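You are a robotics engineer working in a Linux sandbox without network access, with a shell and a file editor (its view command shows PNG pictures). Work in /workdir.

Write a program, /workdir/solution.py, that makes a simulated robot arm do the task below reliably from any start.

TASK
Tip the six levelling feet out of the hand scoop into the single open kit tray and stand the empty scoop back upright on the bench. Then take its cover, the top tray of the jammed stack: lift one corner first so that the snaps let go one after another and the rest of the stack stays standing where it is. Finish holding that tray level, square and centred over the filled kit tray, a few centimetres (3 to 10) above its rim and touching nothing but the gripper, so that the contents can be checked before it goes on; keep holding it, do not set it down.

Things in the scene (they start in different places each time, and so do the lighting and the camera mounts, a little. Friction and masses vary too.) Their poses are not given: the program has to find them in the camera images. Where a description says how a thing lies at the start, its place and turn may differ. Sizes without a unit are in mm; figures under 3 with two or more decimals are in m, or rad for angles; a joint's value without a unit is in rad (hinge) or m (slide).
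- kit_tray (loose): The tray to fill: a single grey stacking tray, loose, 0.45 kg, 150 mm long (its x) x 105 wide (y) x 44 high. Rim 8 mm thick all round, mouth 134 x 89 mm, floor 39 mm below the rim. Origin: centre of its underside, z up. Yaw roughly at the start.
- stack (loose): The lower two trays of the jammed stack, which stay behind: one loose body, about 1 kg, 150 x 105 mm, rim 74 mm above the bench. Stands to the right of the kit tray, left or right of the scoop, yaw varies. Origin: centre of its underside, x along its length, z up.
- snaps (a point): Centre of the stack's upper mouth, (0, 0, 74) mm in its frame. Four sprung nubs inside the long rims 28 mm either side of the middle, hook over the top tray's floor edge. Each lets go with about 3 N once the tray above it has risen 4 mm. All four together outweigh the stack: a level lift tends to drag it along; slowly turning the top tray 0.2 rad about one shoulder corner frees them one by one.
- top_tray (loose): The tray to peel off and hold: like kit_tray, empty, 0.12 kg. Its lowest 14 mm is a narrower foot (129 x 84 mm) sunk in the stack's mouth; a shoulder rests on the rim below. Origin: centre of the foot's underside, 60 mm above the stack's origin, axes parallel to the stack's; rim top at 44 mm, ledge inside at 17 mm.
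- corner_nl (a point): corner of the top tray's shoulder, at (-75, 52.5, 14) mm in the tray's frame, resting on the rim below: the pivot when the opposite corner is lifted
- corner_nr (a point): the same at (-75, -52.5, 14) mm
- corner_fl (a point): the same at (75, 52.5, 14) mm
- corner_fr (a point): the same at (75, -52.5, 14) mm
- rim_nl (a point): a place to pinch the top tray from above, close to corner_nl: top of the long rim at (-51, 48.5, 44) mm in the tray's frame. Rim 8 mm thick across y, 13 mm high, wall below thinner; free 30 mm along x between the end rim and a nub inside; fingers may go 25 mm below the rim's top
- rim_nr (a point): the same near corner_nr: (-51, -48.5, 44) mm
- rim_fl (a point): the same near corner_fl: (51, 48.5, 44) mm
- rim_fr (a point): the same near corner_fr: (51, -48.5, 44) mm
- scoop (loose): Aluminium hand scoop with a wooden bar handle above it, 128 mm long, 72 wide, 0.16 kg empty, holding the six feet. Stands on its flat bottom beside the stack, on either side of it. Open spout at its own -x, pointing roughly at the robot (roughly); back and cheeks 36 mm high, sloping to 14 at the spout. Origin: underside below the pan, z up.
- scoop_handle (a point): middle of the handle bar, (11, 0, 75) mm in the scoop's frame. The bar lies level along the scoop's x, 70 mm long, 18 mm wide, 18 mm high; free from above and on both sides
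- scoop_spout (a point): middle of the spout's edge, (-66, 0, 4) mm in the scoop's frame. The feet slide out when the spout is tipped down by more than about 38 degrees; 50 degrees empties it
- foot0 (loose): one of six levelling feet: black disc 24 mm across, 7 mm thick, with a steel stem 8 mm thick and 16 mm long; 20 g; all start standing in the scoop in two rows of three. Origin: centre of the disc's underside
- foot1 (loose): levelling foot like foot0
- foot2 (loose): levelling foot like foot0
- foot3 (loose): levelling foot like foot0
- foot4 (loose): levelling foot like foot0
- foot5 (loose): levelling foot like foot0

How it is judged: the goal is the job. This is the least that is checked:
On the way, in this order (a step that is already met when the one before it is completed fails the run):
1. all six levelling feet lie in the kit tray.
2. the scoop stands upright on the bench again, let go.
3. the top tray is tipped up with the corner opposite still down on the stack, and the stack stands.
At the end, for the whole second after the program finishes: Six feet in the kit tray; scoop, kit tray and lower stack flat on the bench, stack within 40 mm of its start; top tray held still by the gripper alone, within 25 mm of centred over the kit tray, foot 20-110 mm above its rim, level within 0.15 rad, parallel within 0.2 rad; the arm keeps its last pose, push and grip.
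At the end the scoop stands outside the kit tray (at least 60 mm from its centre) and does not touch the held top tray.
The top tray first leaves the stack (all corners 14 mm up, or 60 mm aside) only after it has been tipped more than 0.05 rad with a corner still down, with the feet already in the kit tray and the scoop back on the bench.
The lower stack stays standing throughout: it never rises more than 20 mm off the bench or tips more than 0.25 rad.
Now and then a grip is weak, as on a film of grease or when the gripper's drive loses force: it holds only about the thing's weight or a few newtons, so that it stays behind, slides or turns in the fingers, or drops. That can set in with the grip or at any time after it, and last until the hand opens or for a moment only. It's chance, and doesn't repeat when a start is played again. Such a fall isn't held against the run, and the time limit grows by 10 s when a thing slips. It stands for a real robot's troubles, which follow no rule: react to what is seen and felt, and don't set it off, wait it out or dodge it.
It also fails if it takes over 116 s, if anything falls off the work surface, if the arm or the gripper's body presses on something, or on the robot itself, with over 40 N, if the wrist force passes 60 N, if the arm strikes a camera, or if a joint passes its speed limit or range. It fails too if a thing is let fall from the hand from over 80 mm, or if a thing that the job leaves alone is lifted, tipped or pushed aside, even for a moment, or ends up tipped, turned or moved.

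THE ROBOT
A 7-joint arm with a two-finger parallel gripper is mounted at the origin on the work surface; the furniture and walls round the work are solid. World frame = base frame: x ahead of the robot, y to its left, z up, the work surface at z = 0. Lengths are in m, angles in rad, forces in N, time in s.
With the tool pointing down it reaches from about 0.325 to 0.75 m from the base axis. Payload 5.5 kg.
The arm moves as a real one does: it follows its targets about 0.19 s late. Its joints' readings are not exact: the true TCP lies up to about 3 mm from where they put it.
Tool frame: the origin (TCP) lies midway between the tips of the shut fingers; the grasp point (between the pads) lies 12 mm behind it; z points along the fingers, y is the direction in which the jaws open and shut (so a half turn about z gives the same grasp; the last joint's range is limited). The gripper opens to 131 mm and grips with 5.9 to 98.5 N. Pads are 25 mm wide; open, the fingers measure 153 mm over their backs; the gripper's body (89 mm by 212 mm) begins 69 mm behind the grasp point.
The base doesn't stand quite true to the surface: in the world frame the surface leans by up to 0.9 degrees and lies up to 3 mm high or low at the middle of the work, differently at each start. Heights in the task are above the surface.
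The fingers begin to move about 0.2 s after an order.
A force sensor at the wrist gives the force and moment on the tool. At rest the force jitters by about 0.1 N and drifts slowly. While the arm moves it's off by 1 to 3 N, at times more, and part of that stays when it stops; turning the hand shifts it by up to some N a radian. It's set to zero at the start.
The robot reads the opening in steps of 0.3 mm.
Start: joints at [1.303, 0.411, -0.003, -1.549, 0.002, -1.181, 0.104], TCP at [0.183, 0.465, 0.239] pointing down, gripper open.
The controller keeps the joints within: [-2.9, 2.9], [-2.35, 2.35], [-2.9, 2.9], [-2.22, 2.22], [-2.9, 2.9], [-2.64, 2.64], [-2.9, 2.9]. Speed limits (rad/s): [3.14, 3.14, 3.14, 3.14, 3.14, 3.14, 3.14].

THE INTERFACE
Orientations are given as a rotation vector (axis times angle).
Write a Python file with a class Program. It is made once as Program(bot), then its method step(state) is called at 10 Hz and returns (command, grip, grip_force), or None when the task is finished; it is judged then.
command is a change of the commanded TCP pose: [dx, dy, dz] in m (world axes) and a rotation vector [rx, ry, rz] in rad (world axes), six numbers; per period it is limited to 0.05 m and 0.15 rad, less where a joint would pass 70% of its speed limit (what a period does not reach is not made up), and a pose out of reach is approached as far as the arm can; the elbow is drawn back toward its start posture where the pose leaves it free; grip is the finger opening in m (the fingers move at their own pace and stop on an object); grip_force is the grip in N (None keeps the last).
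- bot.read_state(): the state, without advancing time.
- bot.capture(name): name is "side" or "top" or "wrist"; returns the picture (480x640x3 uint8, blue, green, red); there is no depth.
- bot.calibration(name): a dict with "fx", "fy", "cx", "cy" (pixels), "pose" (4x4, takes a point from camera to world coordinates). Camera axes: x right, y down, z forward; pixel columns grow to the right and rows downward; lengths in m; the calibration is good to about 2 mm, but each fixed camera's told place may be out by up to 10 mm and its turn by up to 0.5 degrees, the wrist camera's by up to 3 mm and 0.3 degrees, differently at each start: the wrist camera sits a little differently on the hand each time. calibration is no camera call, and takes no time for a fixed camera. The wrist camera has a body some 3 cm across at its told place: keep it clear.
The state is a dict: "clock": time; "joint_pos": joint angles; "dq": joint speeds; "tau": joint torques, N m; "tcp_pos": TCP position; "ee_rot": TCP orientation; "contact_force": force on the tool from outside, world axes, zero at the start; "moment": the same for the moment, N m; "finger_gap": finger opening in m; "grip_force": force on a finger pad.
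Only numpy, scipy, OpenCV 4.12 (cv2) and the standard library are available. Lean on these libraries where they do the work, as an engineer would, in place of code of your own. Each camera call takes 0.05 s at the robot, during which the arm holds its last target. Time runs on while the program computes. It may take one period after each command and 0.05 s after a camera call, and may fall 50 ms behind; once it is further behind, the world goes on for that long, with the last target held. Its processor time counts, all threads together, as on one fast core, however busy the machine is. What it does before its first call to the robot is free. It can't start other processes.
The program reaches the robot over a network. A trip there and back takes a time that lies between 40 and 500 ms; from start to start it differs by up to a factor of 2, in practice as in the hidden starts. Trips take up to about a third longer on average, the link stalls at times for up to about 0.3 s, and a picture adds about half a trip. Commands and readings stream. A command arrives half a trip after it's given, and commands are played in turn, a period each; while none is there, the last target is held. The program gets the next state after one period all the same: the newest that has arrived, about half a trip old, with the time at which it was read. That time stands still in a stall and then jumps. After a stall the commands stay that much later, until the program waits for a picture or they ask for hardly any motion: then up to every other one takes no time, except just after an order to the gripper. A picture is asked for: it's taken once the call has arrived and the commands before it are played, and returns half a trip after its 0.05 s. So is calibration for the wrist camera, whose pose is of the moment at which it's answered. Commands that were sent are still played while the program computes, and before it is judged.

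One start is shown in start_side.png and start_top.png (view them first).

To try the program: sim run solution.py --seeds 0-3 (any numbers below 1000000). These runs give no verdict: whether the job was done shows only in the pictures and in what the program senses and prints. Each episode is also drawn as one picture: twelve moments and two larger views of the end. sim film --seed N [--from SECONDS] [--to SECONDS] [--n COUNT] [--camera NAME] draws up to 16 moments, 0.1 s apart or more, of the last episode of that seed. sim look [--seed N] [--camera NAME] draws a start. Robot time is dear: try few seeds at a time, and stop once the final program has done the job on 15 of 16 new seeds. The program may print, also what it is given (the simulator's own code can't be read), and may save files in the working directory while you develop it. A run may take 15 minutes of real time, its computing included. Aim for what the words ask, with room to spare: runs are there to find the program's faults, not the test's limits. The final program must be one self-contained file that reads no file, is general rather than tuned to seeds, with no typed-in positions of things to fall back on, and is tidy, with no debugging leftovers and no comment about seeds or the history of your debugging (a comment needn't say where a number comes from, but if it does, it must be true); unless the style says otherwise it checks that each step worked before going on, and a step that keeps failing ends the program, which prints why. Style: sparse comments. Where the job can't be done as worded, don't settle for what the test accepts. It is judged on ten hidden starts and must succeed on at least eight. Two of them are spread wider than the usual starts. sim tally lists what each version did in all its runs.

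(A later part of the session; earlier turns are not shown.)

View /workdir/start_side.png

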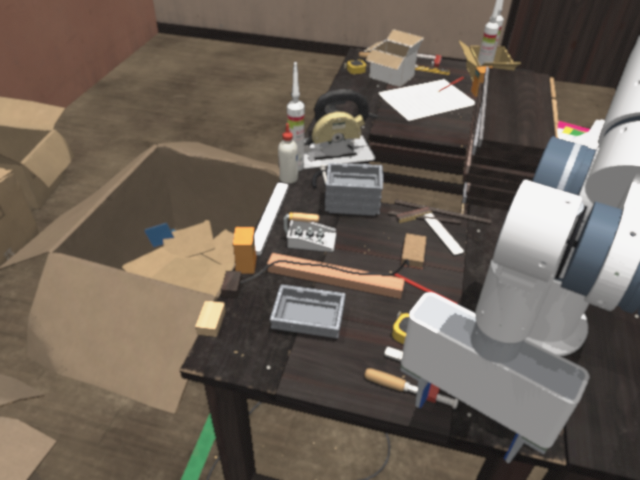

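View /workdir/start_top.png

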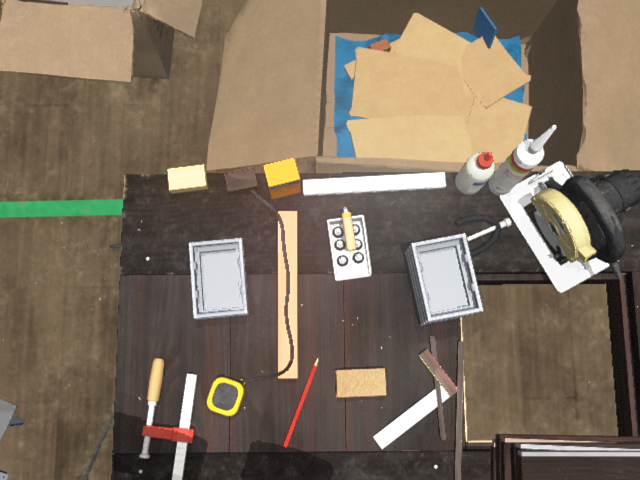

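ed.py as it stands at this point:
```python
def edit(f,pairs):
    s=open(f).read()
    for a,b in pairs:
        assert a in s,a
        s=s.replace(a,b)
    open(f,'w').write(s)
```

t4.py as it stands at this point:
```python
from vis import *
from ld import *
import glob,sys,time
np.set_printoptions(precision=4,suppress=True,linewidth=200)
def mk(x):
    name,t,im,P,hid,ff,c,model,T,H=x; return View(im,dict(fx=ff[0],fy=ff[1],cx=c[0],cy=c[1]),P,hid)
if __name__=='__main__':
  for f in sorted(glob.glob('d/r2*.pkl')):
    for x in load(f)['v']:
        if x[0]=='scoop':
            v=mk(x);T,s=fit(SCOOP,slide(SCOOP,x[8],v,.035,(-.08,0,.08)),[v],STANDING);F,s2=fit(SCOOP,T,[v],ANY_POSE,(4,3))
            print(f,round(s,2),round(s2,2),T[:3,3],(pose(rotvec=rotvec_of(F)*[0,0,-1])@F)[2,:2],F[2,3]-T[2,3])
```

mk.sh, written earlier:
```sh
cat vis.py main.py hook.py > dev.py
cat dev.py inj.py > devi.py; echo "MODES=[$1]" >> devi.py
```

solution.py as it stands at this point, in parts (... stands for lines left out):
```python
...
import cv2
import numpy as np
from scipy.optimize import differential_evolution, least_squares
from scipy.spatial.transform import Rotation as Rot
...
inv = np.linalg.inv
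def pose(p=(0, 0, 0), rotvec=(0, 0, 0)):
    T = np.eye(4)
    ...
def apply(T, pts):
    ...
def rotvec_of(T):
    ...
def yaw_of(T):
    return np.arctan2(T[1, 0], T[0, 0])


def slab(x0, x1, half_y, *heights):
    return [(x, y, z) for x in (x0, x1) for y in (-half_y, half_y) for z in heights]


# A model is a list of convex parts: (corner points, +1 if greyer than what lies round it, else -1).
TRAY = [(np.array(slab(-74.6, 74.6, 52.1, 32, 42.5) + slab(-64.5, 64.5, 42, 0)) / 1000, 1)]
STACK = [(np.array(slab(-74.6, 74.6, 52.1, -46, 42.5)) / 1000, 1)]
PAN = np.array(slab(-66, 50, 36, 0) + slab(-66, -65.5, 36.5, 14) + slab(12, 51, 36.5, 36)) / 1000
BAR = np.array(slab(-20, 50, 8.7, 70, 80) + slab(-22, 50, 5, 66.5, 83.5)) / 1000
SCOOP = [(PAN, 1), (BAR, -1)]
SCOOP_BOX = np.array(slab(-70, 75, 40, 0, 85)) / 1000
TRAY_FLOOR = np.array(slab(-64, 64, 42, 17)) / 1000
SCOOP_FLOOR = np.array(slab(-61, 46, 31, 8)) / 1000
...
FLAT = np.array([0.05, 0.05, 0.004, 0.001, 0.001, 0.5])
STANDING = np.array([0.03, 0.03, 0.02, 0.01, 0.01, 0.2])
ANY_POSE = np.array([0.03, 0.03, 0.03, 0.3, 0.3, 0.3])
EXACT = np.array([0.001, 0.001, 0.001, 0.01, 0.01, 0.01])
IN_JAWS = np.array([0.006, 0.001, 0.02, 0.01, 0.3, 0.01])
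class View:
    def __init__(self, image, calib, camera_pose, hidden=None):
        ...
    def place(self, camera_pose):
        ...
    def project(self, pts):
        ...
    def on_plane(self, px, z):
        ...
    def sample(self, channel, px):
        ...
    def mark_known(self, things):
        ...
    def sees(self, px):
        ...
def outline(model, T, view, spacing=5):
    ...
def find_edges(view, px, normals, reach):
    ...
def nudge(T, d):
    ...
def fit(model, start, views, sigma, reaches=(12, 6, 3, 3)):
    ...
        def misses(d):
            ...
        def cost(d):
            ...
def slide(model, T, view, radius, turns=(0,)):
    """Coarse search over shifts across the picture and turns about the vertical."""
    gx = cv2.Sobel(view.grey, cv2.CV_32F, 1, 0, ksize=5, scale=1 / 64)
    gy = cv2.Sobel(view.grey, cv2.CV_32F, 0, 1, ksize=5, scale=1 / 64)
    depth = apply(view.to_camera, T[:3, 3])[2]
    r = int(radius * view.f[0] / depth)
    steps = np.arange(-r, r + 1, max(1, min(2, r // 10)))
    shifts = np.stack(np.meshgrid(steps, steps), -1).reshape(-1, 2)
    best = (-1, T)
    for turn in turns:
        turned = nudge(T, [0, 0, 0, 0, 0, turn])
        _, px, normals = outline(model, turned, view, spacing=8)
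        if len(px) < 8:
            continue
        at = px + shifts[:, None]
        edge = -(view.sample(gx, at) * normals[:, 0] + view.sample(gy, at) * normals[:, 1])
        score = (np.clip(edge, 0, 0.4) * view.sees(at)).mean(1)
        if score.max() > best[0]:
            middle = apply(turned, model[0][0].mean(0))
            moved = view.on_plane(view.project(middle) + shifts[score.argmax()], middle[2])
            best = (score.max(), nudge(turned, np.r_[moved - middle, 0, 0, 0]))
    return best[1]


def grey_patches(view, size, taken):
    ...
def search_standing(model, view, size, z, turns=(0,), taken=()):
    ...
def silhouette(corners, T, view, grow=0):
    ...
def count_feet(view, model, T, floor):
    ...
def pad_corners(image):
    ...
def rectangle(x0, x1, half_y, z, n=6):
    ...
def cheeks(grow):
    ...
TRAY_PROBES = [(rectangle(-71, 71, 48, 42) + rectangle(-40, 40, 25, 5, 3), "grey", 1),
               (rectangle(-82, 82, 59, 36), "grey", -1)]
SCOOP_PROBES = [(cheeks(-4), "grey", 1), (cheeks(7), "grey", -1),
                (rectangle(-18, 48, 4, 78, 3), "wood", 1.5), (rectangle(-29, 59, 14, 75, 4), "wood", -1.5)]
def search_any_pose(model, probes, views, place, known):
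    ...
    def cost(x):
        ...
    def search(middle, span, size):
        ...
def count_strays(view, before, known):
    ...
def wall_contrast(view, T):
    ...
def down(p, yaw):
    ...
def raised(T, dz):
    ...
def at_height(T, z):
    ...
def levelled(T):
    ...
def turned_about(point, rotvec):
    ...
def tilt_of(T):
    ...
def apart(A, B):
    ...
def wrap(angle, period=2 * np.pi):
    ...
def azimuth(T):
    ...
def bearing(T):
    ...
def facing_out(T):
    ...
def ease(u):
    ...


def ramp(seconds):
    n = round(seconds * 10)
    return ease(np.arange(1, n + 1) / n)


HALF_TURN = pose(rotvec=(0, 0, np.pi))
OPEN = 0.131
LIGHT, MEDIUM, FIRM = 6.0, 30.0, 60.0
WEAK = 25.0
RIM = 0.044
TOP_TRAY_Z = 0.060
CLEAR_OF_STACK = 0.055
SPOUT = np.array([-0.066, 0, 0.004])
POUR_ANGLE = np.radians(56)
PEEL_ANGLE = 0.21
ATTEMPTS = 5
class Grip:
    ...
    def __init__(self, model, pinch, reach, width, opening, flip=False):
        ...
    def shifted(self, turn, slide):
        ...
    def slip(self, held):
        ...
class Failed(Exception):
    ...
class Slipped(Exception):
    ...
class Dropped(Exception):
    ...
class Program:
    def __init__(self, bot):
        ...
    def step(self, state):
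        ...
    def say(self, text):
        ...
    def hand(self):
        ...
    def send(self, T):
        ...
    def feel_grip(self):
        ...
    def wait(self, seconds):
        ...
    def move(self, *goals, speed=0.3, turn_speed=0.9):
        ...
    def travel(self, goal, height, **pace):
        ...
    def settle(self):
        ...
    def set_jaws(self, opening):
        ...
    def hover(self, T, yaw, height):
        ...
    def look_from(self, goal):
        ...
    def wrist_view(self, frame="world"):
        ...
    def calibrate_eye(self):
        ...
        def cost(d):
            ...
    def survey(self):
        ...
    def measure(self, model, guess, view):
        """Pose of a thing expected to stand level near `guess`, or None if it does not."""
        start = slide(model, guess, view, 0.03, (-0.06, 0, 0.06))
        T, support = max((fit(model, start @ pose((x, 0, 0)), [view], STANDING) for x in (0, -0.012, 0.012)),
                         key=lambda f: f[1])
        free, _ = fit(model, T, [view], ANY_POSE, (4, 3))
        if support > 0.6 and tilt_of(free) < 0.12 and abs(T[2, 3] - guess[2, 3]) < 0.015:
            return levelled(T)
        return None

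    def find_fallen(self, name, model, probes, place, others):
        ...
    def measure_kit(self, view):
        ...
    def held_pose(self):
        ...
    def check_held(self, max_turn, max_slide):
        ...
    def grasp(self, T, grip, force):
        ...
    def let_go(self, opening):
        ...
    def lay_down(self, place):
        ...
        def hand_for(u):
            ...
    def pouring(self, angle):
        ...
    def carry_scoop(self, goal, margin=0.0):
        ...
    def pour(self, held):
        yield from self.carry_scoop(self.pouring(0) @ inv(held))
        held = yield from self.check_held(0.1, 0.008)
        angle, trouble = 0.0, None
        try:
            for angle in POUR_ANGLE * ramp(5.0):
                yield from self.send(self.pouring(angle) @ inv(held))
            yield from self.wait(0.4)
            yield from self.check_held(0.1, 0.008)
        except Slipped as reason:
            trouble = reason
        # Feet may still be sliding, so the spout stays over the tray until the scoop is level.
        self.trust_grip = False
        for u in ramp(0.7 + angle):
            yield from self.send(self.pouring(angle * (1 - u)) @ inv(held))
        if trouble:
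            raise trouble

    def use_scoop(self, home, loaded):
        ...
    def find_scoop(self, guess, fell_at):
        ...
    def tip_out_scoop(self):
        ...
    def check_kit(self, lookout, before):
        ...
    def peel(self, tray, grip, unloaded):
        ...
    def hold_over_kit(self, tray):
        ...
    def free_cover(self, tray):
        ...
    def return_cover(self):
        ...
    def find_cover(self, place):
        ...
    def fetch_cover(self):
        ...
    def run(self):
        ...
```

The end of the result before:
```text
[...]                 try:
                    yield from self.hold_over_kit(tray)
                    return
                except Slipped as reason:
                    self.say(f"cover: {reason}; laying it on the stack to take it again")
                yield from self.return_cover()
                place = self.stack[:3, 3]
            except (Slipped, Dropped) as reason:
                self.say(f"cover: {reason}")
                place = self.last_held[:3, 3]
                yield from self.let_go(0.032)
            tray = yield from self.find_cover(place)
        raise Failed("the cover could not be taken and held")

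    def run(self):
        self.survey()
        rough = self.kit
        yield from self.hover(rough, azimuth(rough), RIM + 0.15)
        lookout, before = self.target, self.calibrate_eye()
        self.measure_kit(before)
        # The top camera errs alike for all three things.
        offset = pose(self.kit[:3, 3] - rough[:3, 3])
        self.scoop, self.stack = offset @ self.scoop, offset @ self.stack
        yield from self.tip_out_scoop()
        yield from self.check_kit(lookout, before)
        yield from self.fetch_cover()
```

```bash
cd /workdir; python3 - <<'E'
from ed import edit
edit('main.py',[
('''        for u in ramp(0.7 + angle):
            yield from self.send(self.pouring(angle * (1 - u)) @ inv(held))
''','''        rise = 0.03 if trouble else 0.0
        for u in ramp(0.7 + angle):
            yield from self.send(raised(self.pouring(angle * (1 - u)), rise * u) @ inv(held))
'''),
("abs(T[2, 3] - guess[2, 3]) < 0.015","abs(T[2, 3] - guess[2, 3]) < 0.02"),
("HALF_TURN = pose","# Handling: jaw opening in m, grip forces in N, heights in m.\nHALF_TURN = pose") if 0 else ("LIGHT, MEDIUM, FIRM = 6.0, 30.0, 60.0\nWEAK = 25.0","LIGHT, MEDIUM, FIRM = 6.0, 30.0, 60.0  # grip forces\nWEAK = 25.0  # a grip that reads less than this has lost its force"),
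])
edit('vis.py',[("# A model is a list of convex parts: (corner points, +1 if greyer than what lies round it, else -1).\n","# A model is a list of convex parts: (corner points, +1 if greyer than what lies round it, else -1).\n# STACK is the whole stack in the frame of its top tray.\n"),
("max(1, min(2, r // 10))","1 if r < 20 else 2")])
E
cat vis.py main.py > solution.py; sed -n 330,560p solution.py | head -0; sim run solution.py --seeds 1000-1015 2>&1 | tee final.txt | grep -v drawn
```

```text
seed 1000: ran (63.72 s, 0.98 s of it while the program computed)
  peaks (forces smoothed over 0.04 s; joint_speed as a share of its limit): {'wrist_N': 11.76, 'joint_speed': 0.42}
  printed:
      42.6 s  scoop empty and upright; 5 feet told apart in the kit tray, 0 seen beside it
      62.2 s  holding the cover 61 mm over the kit tray, 1 mm off centre, 0.01 rad off level
seed 1001: ran (60.47 s, 1.18 s of it while the program computed)
  peaks (forces smoothed over 0.04 s; joint_speed as a share of its limit): {'wrist_N': 13.33, 'joint_speed': 0.32}
  printed:
      39.9 s  scoop empty and upright; 5 feet told apart in the kit tray, 0 seen beside it
      59.0 s  holding the cover 61 mm over the kit tray, 0 mm off centre, 0.01 rad off level
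seed 1002: ran (61.68 s, 1.19 s of it while the program computed)
  peaks (forces smoothed over 0.04 s; joint_speed as a share of its limit): {'wrist_N': 12.17, 'joint_speed': 0.43}
  printed:
      41.4 s  scoop empty and upright; 5 feet told apart in the kit tray, 0 seen beside it
      60.3 s  holding the cover 62 mm over the kit tray, 1 mm off centre, 0.01 rad off level
seed 1003: ran (56.71 s, 0.87 s of it while the program computed)
  peaks (forces smoothed over 0.04 s; joint_speed as a share of its limit): {'wrist_N': 14.11, 'joint_speed': 0.38}
  printed:
      38.0 s  scoop empty and upright; 4 feet told apart in the kit tray, 0 seen beside it
      55.3 s  holding the cover 61 mm over the kit tray, 0 mm off centre, 0.02 rad off level
seed 1004: ran (58.74 s, 1.5 s of it while the program computed)
  peaks (forces smoothed over 0.04 s; joint_speed as a share of its limit): {'wrist_N': 15.24, 'joint_speed': 0.31}
  printed:
      41.2 s  scoop empty and upright; 6 feet told apart in the kit tray, 0 seen beside it
      57.3 s  holding the cover 59 mm over the kit tray, 1 mm off centre, 0.01 rad off level
seed 1005: ran (107.88 s, 1.89 s of it while the program computed)
  peaks (forces smoothed over 0.04 s; joint_speed as a share of its limit): {'wrist_N': 12.68, 'joint_speed': 0.43}
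  printed:
      13.3 s  scoop: it turned 0.01 rad and slid 9 mm in the fingers; standing it down to take it again
      52.7 s  scoop empty and upright; 6 feet told apart in the kit tray, 0 seen beside it
      66.0 s  cover: it turned 0.71 rad and slid 2 mm in the fingers; laying it on the stack to take it again
      84.3 s  cover: it turned 0.70 rad and slid 4 mm in the fingers; laying it on the stack to take it again
     106.5 s  holding the cover 57 mm over the kit tray, 0 mm off centre, 0.05 rad off level
seed 1006: ran (60.59 s, 1.02 s of it while the program computed)
  peaks (forces smoothed over 0.04 s; joint_speed as a share of its limit): {'wrist_N': 15.39, 'joint_speed': 0.45}
  printed:
      40.1 s  scoop empty and upright; 6 feet told apart in the kit tray, 0 seen beside it
      59.1 s  holding the cover 60 mm over the kit tray, 1 mm off centre, 0.00 rad off level
seed 1007: ran (57.58 s, 1.53 s of it while the program computed)
  peaks (forces smoothed over 0.04 s; joint_speed as a share of its limit): {'wrist_N': 11.56, 'joint_speed': 0.52}
  printed:
      40.1 s  scoop empty and upright; 5 feet told apart in the kit tray, 0 seen beside it
      56.2 s  holding the cover 60 mm over the kit tray, 1 mm off centre, 0.01 rad off level
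seed 1008: ran (67.57 s, 0.92 s of it while the program computed)
  peaks (forces smoothed over 0.04 s; joint_speed as a share of its limit): {'wrist_N': 12.24, 'joint_speed': 0.29}
  printed:
      41.7 s  scoop empty and upright; 6 feet told apart in the kit tray, 0 seen beside it
      47.9 s  cover: the grip fell to 4 N
      66.2 s  holding the cover 60 mm over the kit tray, 1 mm off centre, 0.01 rad off level
seed 1009: ran (59.89 s, 0.77 s of it while the program computed)
  peaks (forces smoothed over 0.04 s; joint_speed as a share of its limit): {'wrist_N': 13.33, 'joint_speed': 0.32}
  printed:
      40.3 s  scoop empty and upright; 6 feet told apart in the kit tray, 0 seen beside it
      58.4 s  holding the cover 60 mm over the kit tray, 0 mm off centre, 0.01 rad off level
seed 1010: ran (61.33 s, 1.82 s of it while the program computed)
  peaks (forces smoothed over 0.04 s; joint_speed as a share of its limit): {'wrist_N': 15.34, 'joint_speed': 0.5}
  printed:
      42.1 s  scoop empty and upright; 6 feet told apart in the kit tray, 0 seen beside it
      59.9 s  holding the cover 61 mm over the kit tray, 1 mm off centre, 0.01 rad off level
seed 1011: ran (59.89 s, 1.58 s of it while the program computed)
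  peaks (forces smoothed over 0.04 s; joint_speed as a share of its limit): {'wrist_N': 10.4, 'joint_speed': 0.34}
  printed:
      40.1 s  scoop empty and upright; 6 feet told apart in the kit tray, 0 seen beside it
      58.5 s  holding the cover 60 mm over the kit tray, 1 mm off centre, 0.01 rad off level
seed 1012: ran (58.56 s, 1.08 s of it while the program computed)
  peaks (forces smoothed over 0.04 s; joint_speed as a share of its limit): {'wrist_N': 14.63, 'joint_speed': 0.47}
  printed:
      40.8 s  scoop empty and upright; 6 feet told apart in the kit tray, 0 seen beside it
      57.1 s  holding the cover 61 mm over the kit tray, 0 mm off centre, 0.00 rad off level
seed 1013: ran (70.81 s, 0.97 s of it while the program computed)
  peaks (forces smoothed over 0.04 s; joint_speed as a share of its limit): {'wrist_N': 11.97, 'joint_speed': 0.35}
  printed:
      11.5 s  scoop: the grip fell to 5 N
      49.2 s  scoop empty and upright; 6 feet told apart in the kit tray, 0 seen beside it
      69.3 s  holding the cover 61 mm over the kit tray, 0 mm off centre, 0.01 rad off level
seed 1014: ran (58.8 s, 0.97 s of it while the program computed)
  peaks (forces smoothed over 0.04 s; joint_speed as a share of its limit): {'wrist_N': 13.34, 'joint_speed': 0.32}
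  printed:
      40.7 s  scoop empty and upright; 6 feet told apart in the kit tray, 0 seen beside it
      57.4 s  holding the cover 60 mm over the kit tray, 0 mm off centre, 0.00 rad off level
seed 1015: ran (71.81 s, 1.1 s of it while the program computed)
  peaks (forces smoothed over 0.04 s; joint_speed as a share of its limit): {'wrist_N': 9.95, 'joint_speed': 0.33}
  printed:
      11.5 s  scoop: the grip fell to 13 N
      49.9 s  scoop empty and upright; 4 feet told apart in the kit tray, 0 seen beside it
      70.3 s  holding the cover 62 mm over the kit tray, 1 mm off centre, 0.01 rad off level
16 run
```

```bash
cd /workdir; grep drawn final.txt | head -3; sim film --seed 1005 --from 62 --to 77 --n 16 --camera wrist; sim film --seed 1005 --from 65.2 --to 65.3 --n 1 --camera wrist;  sim film --seed 1005 --from 11 --to 14 --n 6 --camera wrist; ls -t pics | head -4
```

```text
seed 1000 drawn, picture: /workdir/pics/film_58_1000.png
seed 1001 drawn, picture: /workdir/pics/film_58_1001.png
seed 1002 drawn, picture: /workdir/pics/film_58_1002.png
picture: /workdir/pics/part_5_1005.png
picture: /workdir/pics/part_6_1005.png
picture: /workdir/pics/part_7_1005.png
part_7_1005.png
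part_6_1005.png
part_5_1005.png
film_58_1015.png
```

View /workdir/pics/part_5_1005.png

View /workdir/pics/part_7_1005.png

View /workdir/pics/film_58_1005.png

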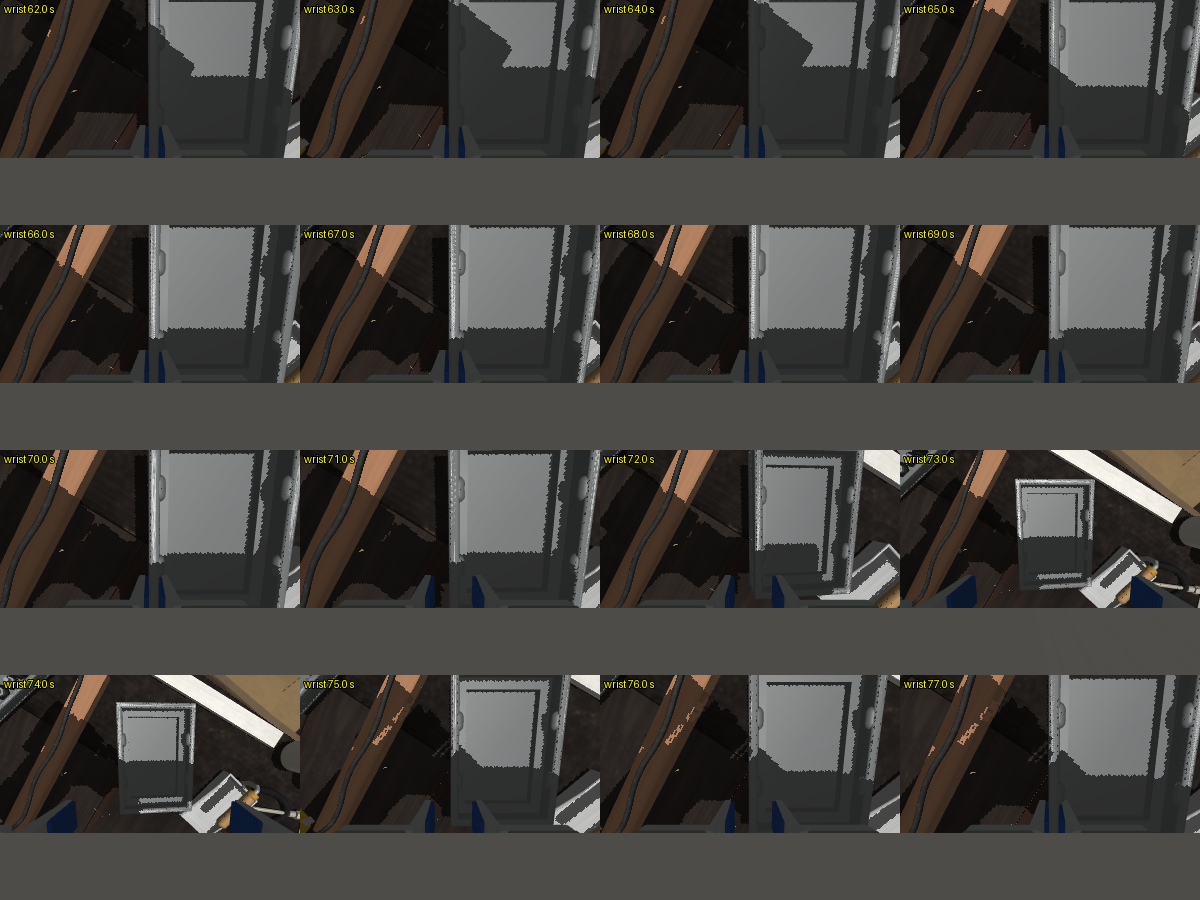

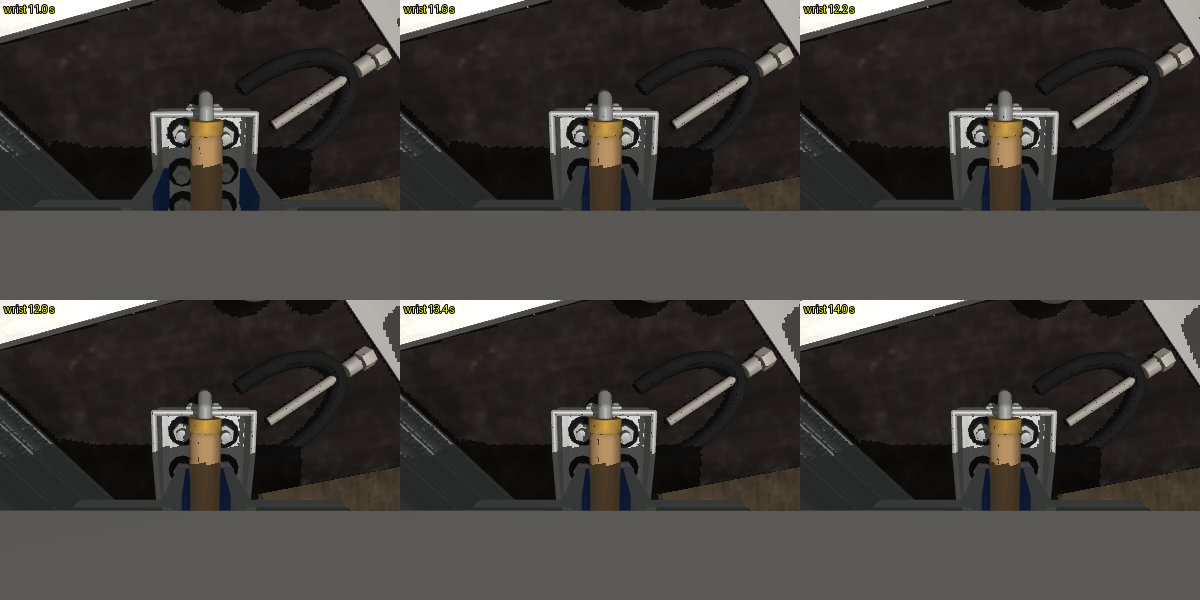

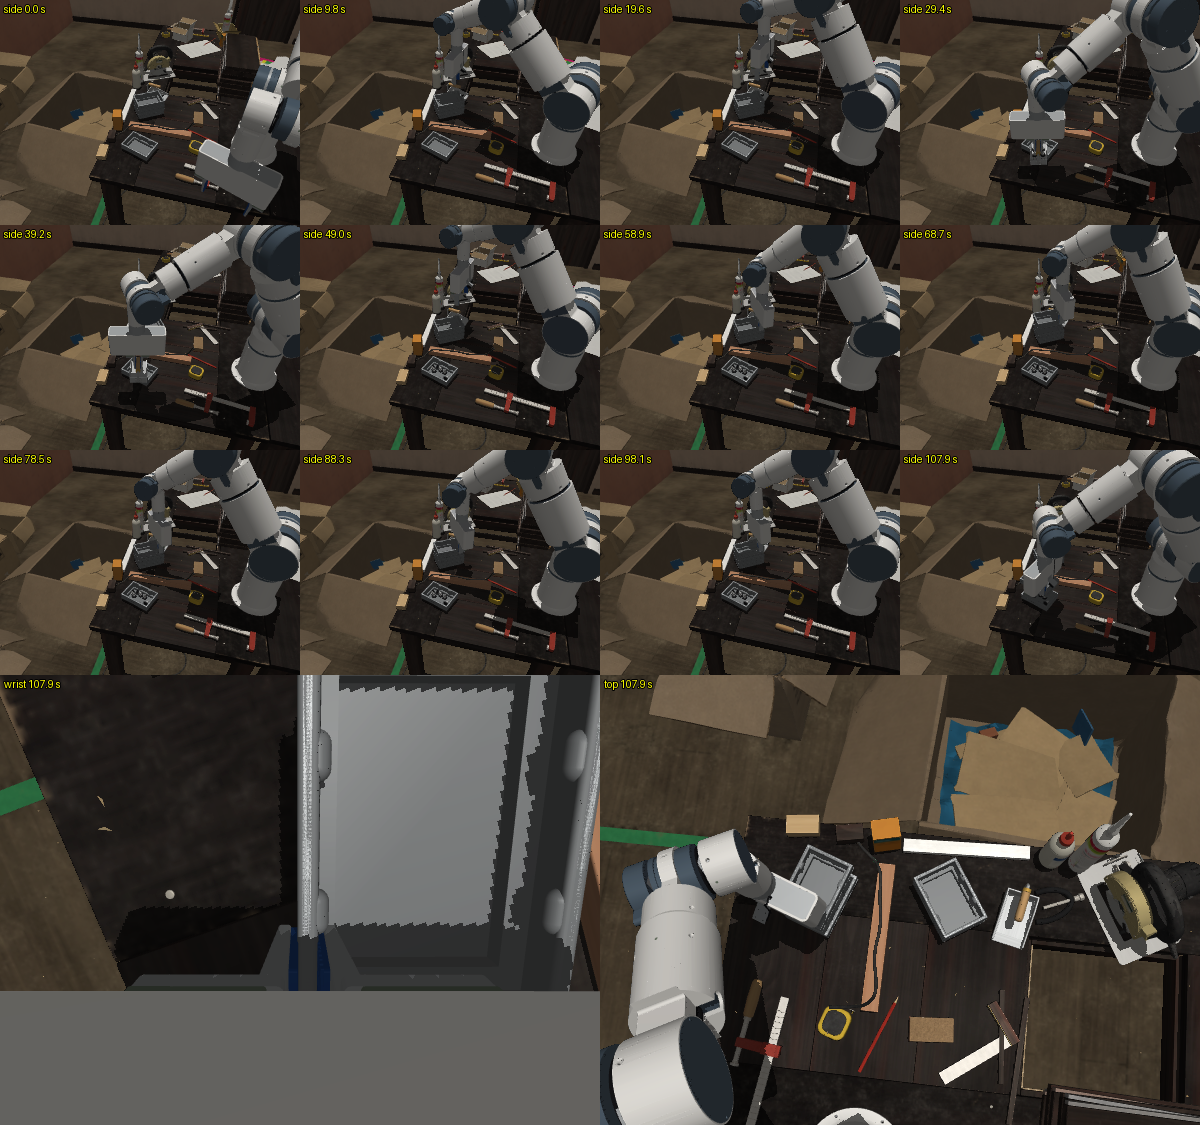

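```bash
cd /workdir; sh mk.sh ""; sim run dev.py --seeds 1005 | tee o.txt; cat vis.py main.py > core.py; cat > t11.py <<'E'
from core import *
from t4 import mk,load,glob
def any_edge(model,T,view):
    _,px,n=outline(model,T,view)
    light=np.log(view.sample(view.blue,px[:,None]+np.arange(-3,4)[:,None]*n[:,None]))
    return (abs(light[:,2:]-light[:,:-2]).max(1)>0.1).mean()
for f in sorted(glob.glob('d/r2*.pkl')):
    for x in load(f)['v']:
        if x[0]=='held' and len(x[7])==1:
            v=mk(x);g=Grip(TRAY,(-.0505,.0485*np.sign(x[8][1,3]),RIM-.0065),.0135,.008,.032)
            T,s=fit(TRAY,g.held,[v],IN_JAWS,(8,4,3))
            if s<.8:
                o=sorted((fit(TRAY,g.shifted(t,d),[v],IN_JAWS,(12,6,3)) for t in np.arange(-1.4,.01,.2) for d in (.002,.014)),key=lambda f:-f[1]+.1*abs(g.slip(f[0])[0]))
                print(f,round(x[1],1),'nom',np.round(g.slip(T),3),round(s,2),'any',round(any_edge(TRAY,T,v),2),round(any_edge(TRAY,g.held,v),2),'alt',np.round(g.slip(o[0][0]),3),round(o[0][1],2))
E
python3 t11.py
```

```text
seed 1005: ran (97.23 s, 2.23 s of it while the program computed)
  peaks (forces smoothed over 0.04 s; joint_speed as a share of its limit): {'wrist_N': 12.96, 'joint_speed': 0.4}
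  printed:
    LOG d/r2483300_70.pkl
      41.8 s  scoop empty and upright; 6 feet told apart in the kit tray, 0 seen beside it
      55.3     .held [0.6883 0.0035] 1.0 -0.7989
      55.3 s  cover: it turned 0.69 rad and slid 3 mm in the fingers; laying it on the stack to take it again
      56.4     .held [0.6896 0.0034] 1.0 -0.7284
      63.0     .cover [ 0.57   -0.1391  0.0687] [0.     0.     0.5646]
      73.7     .held [0.691  0.0038] 1.0 -0.9139
      73.7 s  cover: it turned 0.69 rad and slid 4 mm in the fingers; laying it on the stack to take it again
      75.0     .held [0.6936 0.0036] 1.0 -0.7649
      81.8     .cover [ 0.5695 -0.1389  0.0635] [0.1197 0.0429 0.5611]
      95.8 s  holding the cover 58 mm over the kit tray, 1 mm off centre, 0.01 rad off level
seed 1005 drawn, picture: /workdir/pics/film_59_1005.png
1 run
d/r2016286_24.pkl 50.6 nom [-0.004  0.   ] 0.78 any 1.0 1.0 alt [-0.01   0.035] 1.0
d/r2025791_54.pkl 55.2 nom [0.003 0.   ] 0.65 any 0.82 0.83 alt [0.003 0.036] 1.0
d/r2025791_54.pkl 57.8 nom [0.007 0.003] 0.58 any 1.0 0.56 alt [0.011 0.038] 1.0
d/r2026051_62.pkl 50.9 nom [-0.009  0.002] 0.76 any 1.0 1.0 alt [-0.005  0.034] 1.0
d/r2083101_42.pkl 67.9 nom [-0.01   0.001] 0.54 any 0.93 1.0 alt [-0.006  0.035] 0.96
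d/r2105160_83.pkl 54.5 nom [0.032 0.006] 0.55 any 0.61 0.56 alt [-0.178  0.01 ] 0.82
d/r2105160_83.pkl 57.7 nom [0.108 0.007] 0.57 any 0.65 0.53 alt [-0.179  0.005] 0.98
d/r2136741_2.pkl 85.5 nom [-0.035  0.001] 0.69 any 1.0 1.0 alt [-0.033  0.034] 0.72
d/r2136811_6.pkl 48.4 nom [-0.014  0.002] 0.77 any 0.94 0.93 alt [-0.014  0.002] 0.77
d/r2136811_6.pkl 50.5 nom [-0.007  0.001] 0.63 any 0.9 0.9 alt [-0.008  0.001] 0.62
d/r2172634_33.pkl 48.1 nom [0.011 0.001] 0.75 any 0.81 0.82 alt [0.01  0.001] 0.75
d/r2172634_33.pkl 50.1 nom [-0.001  0.001] 0.68 any 0.98 1.0 alt [-0.002  0.001] 0.68
d/r2182822_73.pkl 53.5 nom [0.008 0.001] 0.72 any 0.97 0.96 alt [0.008 0.036] 1.0
d/r2184676_89.pkl 51.9 nom [-0.     0.001] 0.77 any 1.0 1.0 alt [-0.     0.001] 0.77
d/r2184676_89.pkl 54.0 nom [-0.001  0.001] 0.76 any 0.95 0.94 alt [-0.003  0.034] 1.0
d/r2334276_54.pkl 54.7 nom [0.019 0.001] 0.73 any 0.83 0.82 alt [0.011 0.035] 1.0
d/r2334276_54.pkl 57.1 nom [0.001 0.002] 0.73 any 0.99 0.98 alt [0.008 0.034] 1.0
d/r2366340_42.pkl 72.2 nom [-0.009  0.001] 0.68 any 0.83 0.82 alt [-0.008  0.035] 1.0
d/r2366340_42.pkl 74.5 nom [-0.012  0.001] 0.63 any 0.65 0.66 alt [-0.012  0.035] 1.0
d/r2366348_48.pkl 58.6 nom [-0.016  0.001] 0.79 any 1.0 0.85 alt [-0.011  0.036] 0.91
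d/r2366362_36.pkl 85.3 nom [-0.007  0.002] 0.68 any 0.99 0.98 alt [-0.027  0.002] 0.67
d/r2400380_38.pkl 67.8 nom [-0.004  0.001] 0.65 any 0.91 0.91 alt [-0.001  0.036] 0.89
d/r2400380_38.pkl 69.8 nom [-0.011  0.001] 0.66 any 0.87 0.8 alt [-0.003  0.036] 1.0
d/r2483300_70.pkl 53.1 nom [-0.     0.001] 0.73 any 1.0 1.0 alt [-0.     0.001] 0.73
d/r2483300_70.pkl 55.3 nom [-0.103  0.006] 0.7 any 0.84 0.96 alt [-0.129  0.008] 0.69
d/r2483300_70.pkl 56.4 nom [-0.096  0.006] 0.7 any 0.85 0.91 alt [-0.126  0.008] 0.69
d/r2483300_70.pkl 58.1 nom [0.006 0.001] 0.71 any 0.92 0.92 alt [0.004 0.001] 0.71
d/r2483300_70.pkl 71.5 nom [0.007 0.002] 0.7 any 1.0 1.0 alt [0.006 0.002] 0.7
d/r2483300_70.pkl 73.7 nom [-0.134  0.009] 0.71 any 0.83 0.99 alt [-0.128  0.009] 0.72
d/r2483300_70.pkl 75.0 nom [-0.121  0.008] 0.72 any 0.84 0.95 alt [-0.121  0.008] 0.72
d/r2483300_70.pkl 76.8 nom [-0.008  0.002] 0.68 any 0.89 0.86 alt [-0.009  0.002] 0.68
d/r2483300_70.pkl 90.4 nom [0.007 0.001] 0.79 any 1.0 1.0 alt [0.007 0.001] 0.79
d/r2483300_70.pkl 92.7 nom [0.005 0.001] 0.68 any 0.89 0.88 alt [-0.129  0.008] 0.7
```

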